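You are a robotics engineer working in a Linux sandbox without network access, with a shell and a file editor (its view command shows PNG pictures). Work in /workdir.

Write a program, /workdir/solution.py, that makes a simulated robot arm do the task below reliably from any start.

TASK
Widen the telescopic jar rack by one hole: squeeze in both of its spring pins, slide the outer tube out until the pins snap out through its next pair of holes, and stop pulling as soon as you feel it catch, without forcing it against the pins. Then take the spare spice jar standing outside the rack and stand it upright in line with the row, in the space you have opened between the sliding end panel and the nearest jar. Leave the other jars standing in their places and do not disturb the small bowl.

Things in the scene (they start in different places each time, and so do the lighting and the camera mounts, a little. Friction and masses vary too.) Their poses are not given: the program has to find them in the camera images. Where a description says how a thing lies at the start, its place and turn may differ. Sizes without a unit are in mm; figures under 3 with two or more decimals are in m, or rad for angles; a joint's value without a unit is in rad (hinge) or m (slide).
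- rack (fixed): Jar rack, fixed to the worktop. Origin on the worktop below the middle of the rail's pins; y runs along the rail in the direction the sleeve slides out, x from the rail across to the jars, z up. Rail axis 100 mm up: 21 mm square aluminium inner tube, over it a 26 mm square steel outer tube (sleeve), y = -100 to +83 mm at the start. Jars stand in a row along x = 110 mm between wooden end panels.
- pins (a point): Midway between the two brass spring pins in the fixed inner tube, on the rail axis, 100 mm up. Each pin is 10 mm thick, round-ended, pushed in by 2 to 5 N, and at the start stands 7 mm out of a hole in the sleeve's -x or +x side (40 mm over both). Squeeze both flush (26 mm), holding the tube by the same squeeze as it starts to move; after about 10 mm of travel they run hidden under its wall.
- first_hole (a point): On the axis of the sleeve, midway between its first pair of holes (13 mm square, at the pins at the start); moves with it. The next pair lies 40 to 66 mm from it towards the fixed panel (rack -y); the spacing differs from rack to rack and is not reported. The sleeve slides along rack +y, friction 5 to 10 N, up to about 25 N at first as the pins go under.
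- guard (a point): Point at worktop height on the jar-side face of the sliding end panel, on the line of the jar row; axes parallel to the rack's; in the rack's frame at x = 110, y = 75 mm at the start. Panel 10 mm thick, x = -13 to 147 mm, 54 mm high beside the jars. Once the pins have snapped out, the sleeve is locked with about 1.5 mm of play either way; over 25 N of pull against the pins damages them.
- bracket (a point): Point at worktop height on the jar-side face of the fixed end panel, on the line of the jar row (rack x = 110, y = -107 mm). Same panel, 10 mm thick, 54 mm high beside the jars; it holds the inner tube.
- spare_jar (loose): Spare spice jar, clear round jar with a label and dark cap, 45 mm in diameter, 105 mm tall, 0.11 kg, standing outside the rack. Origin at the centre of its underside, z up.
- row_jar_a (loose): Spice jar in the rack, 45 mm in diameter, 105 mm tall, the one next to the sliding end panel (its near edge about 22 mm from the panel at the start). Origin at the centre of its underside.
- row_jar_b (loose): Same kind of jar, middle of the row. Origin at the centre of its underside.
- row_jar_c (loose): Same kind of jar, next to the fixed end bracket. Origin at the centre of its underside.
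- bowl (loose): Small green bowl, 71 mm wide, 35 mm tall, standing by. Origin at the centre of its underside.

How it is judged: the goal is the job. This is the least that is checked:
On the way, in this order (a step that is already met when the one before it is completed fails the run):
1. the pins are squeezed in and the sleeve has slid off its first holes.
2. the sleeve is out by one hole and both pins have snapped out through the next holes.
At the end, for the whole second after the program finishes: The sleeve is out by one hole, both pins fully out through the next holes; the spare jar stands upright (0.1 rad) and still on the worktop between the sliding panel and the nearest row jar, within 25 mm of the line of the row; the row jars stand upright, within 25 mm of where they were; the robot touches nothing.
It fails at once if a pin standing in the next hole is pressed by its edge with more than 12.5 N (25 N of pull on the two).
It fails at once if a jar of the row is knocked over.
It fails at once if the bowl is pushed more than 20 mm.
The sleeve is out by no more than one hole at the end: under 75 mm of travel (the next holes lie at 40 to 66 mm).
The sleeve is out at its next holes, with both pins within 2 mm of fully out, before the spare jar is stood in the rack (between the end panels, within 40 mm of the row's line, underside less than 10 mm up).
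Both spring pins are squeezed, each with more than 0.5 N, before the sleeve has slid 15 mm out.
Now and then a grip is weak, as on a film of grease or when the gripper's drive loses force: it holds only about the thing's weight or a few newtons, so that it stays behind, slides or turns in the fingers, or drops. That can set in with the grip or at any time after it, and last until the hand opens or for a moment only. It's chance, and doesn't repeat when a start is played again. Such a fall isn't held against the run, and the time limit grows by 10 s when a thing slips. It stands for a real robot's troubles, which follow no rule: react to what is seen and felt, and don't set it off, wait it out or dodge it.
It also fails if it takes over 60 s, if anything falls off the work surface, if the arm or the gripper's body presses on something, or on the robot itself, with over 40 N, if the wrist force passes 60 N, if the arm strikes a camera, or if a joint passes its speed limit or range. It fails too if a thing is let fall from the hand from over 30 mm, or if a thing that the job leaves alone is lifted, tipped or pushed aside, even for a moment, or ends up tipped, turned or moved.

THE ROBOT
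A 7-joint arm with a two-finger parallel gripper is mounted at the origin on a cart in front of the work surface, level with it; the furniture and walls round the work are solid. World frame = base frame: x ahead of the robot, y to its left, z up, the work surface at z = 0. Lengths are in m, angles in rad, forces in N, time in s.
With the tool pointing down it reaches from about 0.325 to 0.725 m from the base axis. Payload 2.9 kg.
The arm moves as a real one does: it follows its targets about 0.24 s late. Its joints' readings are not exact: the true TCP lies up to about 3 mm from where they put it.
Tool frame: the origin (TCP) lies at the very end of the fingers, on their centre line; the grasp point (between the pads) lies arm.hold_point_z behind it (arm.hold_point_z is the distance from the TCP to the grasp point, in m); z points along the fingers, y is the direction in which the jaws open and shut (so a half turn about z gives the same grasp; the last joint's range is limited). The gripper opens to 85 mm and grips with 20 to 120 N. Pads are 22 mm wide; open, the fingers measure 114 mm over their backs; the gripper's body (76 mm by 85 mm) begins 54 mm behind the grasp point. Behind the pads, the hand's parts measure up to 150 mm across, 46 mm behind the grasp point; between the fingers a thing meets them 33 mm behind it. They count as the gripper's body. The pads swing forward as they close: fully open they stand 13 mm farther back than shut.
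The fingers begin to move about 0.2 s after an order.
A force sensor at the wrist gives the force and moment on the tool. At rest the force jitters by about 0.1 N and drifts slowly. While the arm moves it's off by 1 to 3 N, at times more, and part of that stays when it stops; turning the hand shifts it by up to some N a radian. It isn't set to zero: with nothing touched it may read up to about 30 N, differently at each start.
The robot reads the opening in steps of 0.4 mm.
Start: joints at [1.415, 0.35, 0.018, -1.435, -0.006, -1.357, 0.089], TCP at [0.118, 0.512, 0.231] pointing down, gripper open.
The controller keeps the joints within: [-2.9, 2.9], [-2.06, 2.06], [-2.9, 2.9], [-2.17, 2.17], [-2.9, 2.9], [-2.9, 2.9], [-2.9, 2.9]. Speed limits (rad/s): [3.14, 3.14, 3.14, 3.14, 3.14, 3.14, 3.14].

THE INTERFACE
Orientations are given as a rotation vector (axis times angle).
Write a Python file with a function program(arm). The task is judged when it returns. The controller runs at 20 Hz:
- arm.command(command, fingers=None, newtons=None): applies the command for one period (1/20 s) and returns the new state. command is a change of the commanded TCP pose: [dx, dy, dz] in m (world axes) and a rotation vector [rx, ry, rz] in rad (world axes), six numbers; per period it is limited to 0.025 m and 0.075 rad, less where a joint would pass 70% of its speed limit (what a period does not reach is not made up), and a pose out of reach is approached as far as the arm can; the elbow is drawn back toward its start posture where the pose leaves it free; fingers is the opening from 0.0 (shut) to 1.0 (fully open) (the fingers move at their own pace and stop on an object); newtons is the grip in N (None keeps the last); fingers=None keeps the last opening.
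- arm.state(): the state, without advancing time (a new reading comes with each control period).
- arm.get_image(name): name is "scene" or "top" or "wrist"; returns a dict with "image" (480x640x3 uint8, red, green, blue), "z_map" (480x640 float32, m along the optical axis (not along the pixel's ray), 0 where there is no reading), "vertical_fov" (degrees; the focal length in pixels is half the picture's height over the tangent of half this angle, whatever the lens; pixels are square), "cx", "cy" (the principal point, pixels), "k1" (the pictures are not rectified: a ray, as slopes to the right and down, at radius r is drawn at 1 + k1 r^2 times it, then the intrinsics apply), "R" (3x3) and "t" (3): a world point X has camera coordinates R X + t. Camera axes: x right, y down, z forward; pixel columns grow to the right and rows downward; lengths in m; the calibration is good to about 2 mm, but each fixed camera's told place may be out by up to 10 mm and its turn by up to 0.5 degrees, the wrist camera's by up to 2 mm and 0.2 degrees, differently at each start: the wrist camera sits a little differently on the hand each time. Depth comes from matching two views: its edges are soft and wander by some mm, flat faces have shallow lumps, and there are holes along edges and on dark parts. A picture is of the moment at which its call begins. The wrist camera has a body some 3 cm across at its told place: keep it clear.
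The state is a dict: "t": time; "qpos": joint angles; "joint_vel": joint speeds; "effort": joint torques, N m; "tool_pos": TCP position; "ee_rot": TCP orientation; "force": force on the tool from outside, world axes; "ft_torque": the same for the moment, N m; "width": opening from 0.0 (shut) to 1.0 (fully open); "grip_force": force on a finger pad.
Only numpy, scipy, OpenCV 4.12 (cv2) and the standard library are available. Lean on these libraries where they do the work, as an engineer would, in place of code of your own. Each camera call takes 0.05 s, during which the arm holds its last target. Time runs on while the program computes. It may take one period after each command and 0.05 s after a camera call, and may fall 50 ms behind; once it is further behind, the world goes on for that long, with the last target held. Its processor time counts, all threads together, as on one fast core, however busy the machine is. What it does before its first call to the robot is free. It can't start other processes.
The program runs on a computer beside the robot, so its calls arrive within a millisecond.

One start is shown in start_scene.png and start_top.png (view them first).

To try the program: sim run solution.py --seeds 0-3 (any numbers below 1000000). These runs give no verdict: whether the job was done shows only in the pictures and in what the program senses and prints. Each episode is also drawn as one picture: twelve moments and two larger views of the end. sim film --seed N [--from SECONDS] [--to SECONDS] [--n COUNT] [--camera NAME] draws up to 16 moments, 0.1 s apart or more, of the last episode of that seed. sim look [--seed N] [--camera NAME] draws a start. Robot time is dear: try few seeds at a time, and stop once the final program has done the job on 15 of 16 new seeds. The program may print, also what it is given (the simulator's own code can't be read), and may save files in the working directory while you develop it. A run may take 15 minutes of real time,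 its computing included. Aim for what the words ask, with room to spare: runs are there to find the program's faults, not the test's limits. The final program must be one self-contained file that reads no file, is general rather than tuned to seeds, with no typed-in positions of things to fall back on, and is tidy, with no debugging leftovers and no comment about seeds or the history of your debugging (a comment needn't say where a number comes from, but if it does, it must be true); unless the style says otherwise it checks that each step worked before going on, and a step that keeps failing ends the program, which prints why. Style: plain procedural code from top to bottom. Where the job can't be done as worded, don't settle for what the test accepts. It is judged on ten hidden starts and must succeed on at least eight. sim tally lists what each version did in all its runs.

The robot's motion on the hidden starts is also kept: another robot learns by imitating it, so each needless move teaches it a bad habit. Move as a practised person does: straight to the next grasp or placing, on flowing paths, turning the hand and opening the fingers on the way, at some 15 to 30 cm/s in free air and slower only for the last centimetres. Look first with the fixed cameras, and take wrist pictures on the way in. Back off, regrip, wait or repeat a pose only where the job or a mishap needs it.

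View /workdir/start_scene.png

View /workdir/start_top.png

```bash
cd /workdir; ls -la; sim --help; sim run --help; sim look --help; sim film --help; nproc; python3 -V
```

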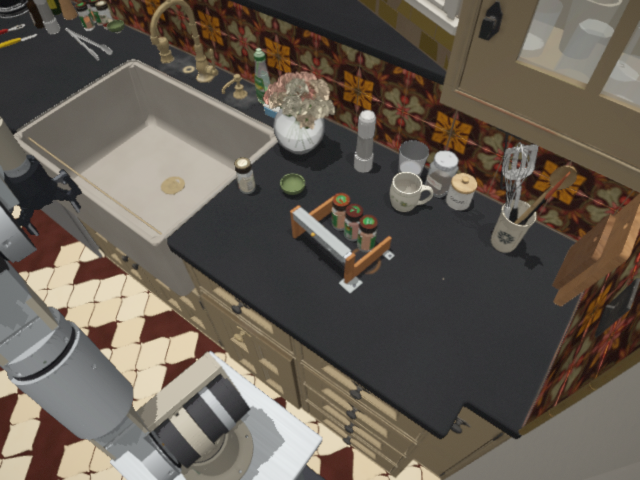

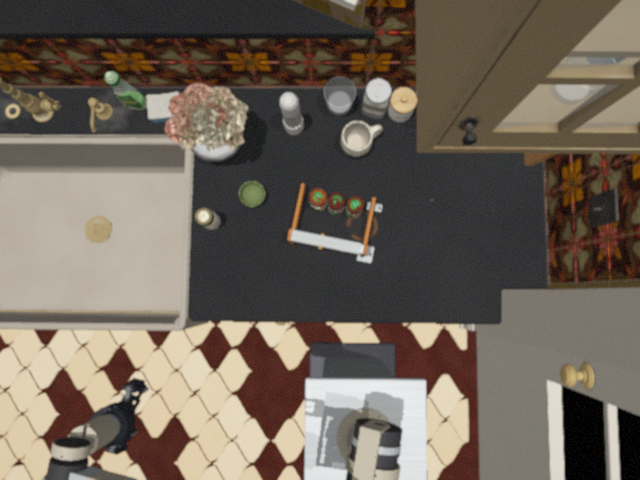

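```text
total 960
drwxr-xr-x  3 agent agent   4096 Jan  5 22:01 .
drwxr-xr-x 23 root  root    4096 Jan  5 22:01 ..
drwxr-xr-x  2 agent agent   4096 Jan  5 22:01 pics
-rw-r--r--  1 agent agent 452925 Jan  1  1970 start_scene.png
-rw-r--r--  1 agent agent 514793 Jan  1  1970 start_top.png
usage: sim [-h] {run,look,film,tally} ...

positional arguments:
  {run,look,film,tally}

options:
  -h, --help            show this help message and exit
usage: sim run [-h] [--seeds SEEDS] [--film] program

positional arguments:
  program

options:
  -h, --help     show this help message and exit
  --seeds SEEDS
  --film
usage: sim look [-h] [--seed SEED] [--camera CAMERA]

options:
  -h, --help       show this help message and exit
  --seed SEED
  --camera CAMERA
usage: sim film [-h] [--seed SEED] [--from START] [--to STOP] [--n N]
                [--camera CAMERA]

options:
  -h, --help       show this help message and exit
  --seed SEED
  --from START
  --to STOP
  --n N
  --camera CAMERA
4
Python 3.13.15
```

```bash
cd /workdir; mkdir -p data; cat > grab.py <<'E'
import numpy as np, pickle, time, os
def program(arm):
    d={n:arm.get_image(n) for n in ("scene","top","wrist")}
    d['state']=arm.state()
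    print(arm.hold_point_z, [a for a in dir(arm) if not a.startswith('_')])
    print(d['state'])
    for n in ("scene","top","wrist"):
        print(n,{k:v for k,v in d[n].items() if k not in('image','z_map')})
    name='data/g_%d.pkl'%(abs(int(d['top']['t'][0]*1e7))%100000)
    print(name)
    pickle.dump(d,open(name,'wb'))
E
sim run grab.py --seeds 0-7 > grab.log; head -60 grab.log; grep -E "seed|data/" grab.log; ls pics data
```

```text
seed 0: ran (1.45 s)
  peaks (forces smoothed over 0.04 s; joint_speed as a share of its limit): {'wrist_N': 0.01, 'joint_speed': 0.0}
  printed:
    0.0187 ['Unreachable', 'command', 'get_image', 'hold_point_z', 'state']
    {'t': 0.15, 'qpos': array([ 1.41180909,  0.35471683,  0.02222593, -1.43467709, -0.00622494,
           -1.35593017,  0.09058614]), 'joint_vel': array([ 2.23444882e-04,  3.09248965e-04, -7.69454716e-05,  5.33814861e-04,
            6.51126640e-04,  8.80736360e-04, -1.21506453e-05]), 'effort': array([-6.28835233e-03, -2.35927280e+01, -1.53167031e+00,  1.72350837e+01,
           -2.08692417e+00, -2.20138070e-02, -2.12228867e-02]), 'tool_pos': array([0.11768671, 0.51233758, 0.22846528]), 'ee_rot': array([ 2.45804128,  1.9542908 , -0.00591952]), 'force': array([  5.50745297,  10.75797007, -17.89771252]), 'ft_torque': array([ 0.28279784, -0.3473758 , -0.11886445]), 'grip_force': 0.0, 'width': 1.0003747072599531}
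    scene {'vertical_fov': 55.85186851655992, 'cx': 330.87393856418413, 'cy': 239.2801344340298, 'k1': -0.08071479433157017, 'R': array([[ 0.57772192, -0.8158768 , -0.02413334],
           [-0.6749732 , -0.46090511, -0.57617503],
           [ 0.45896466,  0.3491583 , -0.81696996]]), 't': array([-0.21289191,  0.41690501,  0.88323165])}
    top {'vertical_fov': 49.34994444241204, 'cx': 323.4269009384559, 'cy': 237.10528850102665, 'k1': -0.0096474667283047, 'R': array([[-1.79414927e-04, -9.99998908e-01,  1.46713844e-03],
           [-9.94755815e-01,  2.84175223e-05, -1.02278385e-01],
           [ 1.02278231e-01, -1.47779476e-03, -9.94754733e-01]]), 't': array([0.11275154, 0.52560267, 1.3492294 ])}
    wrist {'vertical_fov': 69.22177876774371, 'cx': 319.4932552075642, 'cy': 232.65335649410187, 'k1': -0.058019811491759235, 'R': array([[ 0.97453171, -0.22424116, -0.0019628 ],
           [-0.21119009, -0.92068597,  0.32823177],
           [-0.0754102 , -0.31945774, -0.94459518]]), 't': array([0.00586394, 0.45536434, 0.5512053 ])}
    data/g_27515.pkl
seed 1: ran (1.45 s)
  peaks (forces smoothed over 0.04 s; joint_speed as a share of its limit): {'wrist_N': 0.01, 'joint_speed': 0.0}
  printed:
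    0.0187 ['Unreachable', 'command', 'get_image', 'hold_point_z', 'state']
    {'t': 0.15, 'qpos': array([ 1.41180987,  0.35471652,  0.02222527, -1.43467358, -0.00622531,
           -1.35593023,  0.09058527]), 'joint_vel': array([-0.00055766,  0.00010334, -0.00015466, -0.00044017, -0.00052508,
            0.00042036,  0.00011323]), 'effort': array([-3.61863473e-02, -2.35920078e+01, -1.52000543e+00,  1.72482999e+01,
           -2.07578454e+00, -1.23597467e-02, -4.09216747e-03]), 'tool_pos': array([0.11768694, 0.5123389 , 0.2284668 ]), 'ee_rot': array([ 2.45804192,  1.95429346, -0.0059146 ]), 'force': array([  1.6379805 , -10.06914888,  -4.56171587]), 'ft_torque': array([-0.11953463,  0.02689251, -0.11425277]), 'grip_force': 0.0, 'width': 1.0003747072599531}
    scene {'vertical_fov': 55.85186851655992, 'cx': 330.87393856418413, 'cy': 239.2801344340298, 'k1': -0.08071479433157017, 'R': array([[ 0.59098731, -0.8066699 , -0.00420447],
           [-0.65290248, -0.47525927, -0.58978554],
           [ 0.47376403,  0.35130088, -0.80754897]]), 't': array([-0.22408593,  0.44608109,  0.85856648])}
    top {'vertical_fov': 49.34994444241204, 'cx': 323.4269009384559, 'cy': 237.10528850102665, 'k1': -0.0096474667283047, 'R': array([[-0.01911717, -0.99981428,  0.00243805],
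           [-0.99676088,  0.01886815, -0.07817761],
           [ 0.07811709, -0.00392469, -0.99693647]]), 't': array([0.10940465, 0.48499462, 1.3545858 ])}
    wrist {'vertical_fov': 69.22177876774371, 'cx': 319.4932552075642, 'cy': 232.65335649410187, 'k1': -0.058019811491759235, 'R': array([[ 0.97453171, -0.22424116, -0.0019628 ],
           [-0.21119009, -0.92068597,  0.32823177],
           [-0.0754102 , -0.31945774, -0.94459518]]), 't': array([0.00586283, 0.45536388, 0.55120666])}
    data/g_94046.pkl
seed 2: ran (1.45 s)
  peaks (forces smoothed over 0.04 s; joint_speed as a share of its limit): {'wrist_N': 0.01, 'joint_speed': 0.0}
  printed:
    0.0187 ['Unreachable', 'command', 'get_image', 'hold_point_z', 'state']
    {'t': 0.15, 'qpos': array([ 1.41181131,  0.35471727,  0.02222706, -1.43467711, -0.00622727,
           -1.355933  ,  0.09058589]), 'joint_vel': array([ 3.76951661e-04, -3.43926454e-04,  8.44604230e-04,  1.34690426e-05,
           -3.94353038e-04,  1.30356423e-03,  7.38637869e-04]), 'effort': array([-7.94134258e-03, -2.36138212e+01, -1.53126835e+00,  1.72325889e+01,
           -2.04748839e+00, -2.57314024e-02,  1.53427589e-05]), 'tool_pos': array([0.11768564, 0.51233708, 0.22846512]), 'ee_rot': array([ 2.45803451,  1.95429348, -0.00592119]), 'force': array([ -0.52878546,  -3.87699919, -15.28242291]), 'ft_torque': array([ 0.11533027,  0.21535243, -0.0691229 ]), 'grip_force': 0.0, 'width': 1.0003747072599531}
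    scene {'vertical_fov': 55.85186851655992, 'cx': 330.87393856418413, 'cy': 239.2801344340298, 'k1': -0.08071479433157017, 'R': array([[ 0.59387396, -0.80455582, -0.0019117 ],
           [-0.65594335, -0.48279869, -0.58021009],
           [ 0.46588844,  0.34582563, -0.81446461]]), 't': array([-0.22495992,  0.41463093,  0.88540311])}
    top {'vertical_fov': 49.34994444241204, 'cx': 323.4269009384559, 'cy': 237.10528850102665, 'k1': -0.0096474667283047, 'R': array([[-0.02995262, -0.99952766, -0.006877  ],
           [-0.99442736,  0.03049411, -0.10091749],
           [ 0.10107953,  0.00381593, -0.99487103]]), 't': array([0.11690875, 0.50793398, 1.37641915])}
    wrist {'vertical_fov': 69.22177876774371, 'cx': 319.4932552075642, 'cy': 232.65335649410187, 'k1': -0.058019811491759235, 'R': array([[ 0.97453171, -0.22424116, -0.0019628 ],
           [-0.21119009, -0.92068597,  0.32823177],
           [-0.0754102 , -0.31945774, -0.94459518]]), 't': array([0.00586388, 0.45536279, 0.55120693])}
    data/g_69087.pkl
seed 3: ran (1.45 s)
  peaks (forces smoothed over 0.04 s; joint_speed as a share of its limit): {'wrist_N': 0.01, 'joint_speed': 0.0}
  printed:
    0.0187 ['Unreachable', 'command', 'get_image', 'hold_point_z', 'state']
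    {'t': 0.15, 'qpos': array([ 1.41180864,  0.35471788,  0.02222663, -1.43467572, -0.00622345,
           -1.35593028,  0.09058495]), 'joint_vel': array([ 2.22138950e-04,  2.99790506e-04,  5.15288990e-04,  2.35950248e-04,
seed 0: ran (1.45 s)
    data/g_27515.pkl
seed 1: ran (1.45 s)
    data/g_94046.pkl
seed 2: ran (1.45 s)
    data/g_69087.pkl
seed 3: ran (1.45 s)
    data/g_26834.pkl
seed 4: ran (1.45 s)
    data/g_1496.pkl
seed 5: ran (1.45 s)
    data/g_81146.pkl
seed 6: ran (1.45 s)
    data/g_60244.pkl
seed 7: ran (1.45 s)
    data/g_16181.pkl
data:
g_1496.pkl
g_16181.pkl
g_26834.pkl
g_27515.pkl
g_60244.pkl
g_69087.pkl
g_81146.pkl
g_94046.pkl

pics:
```

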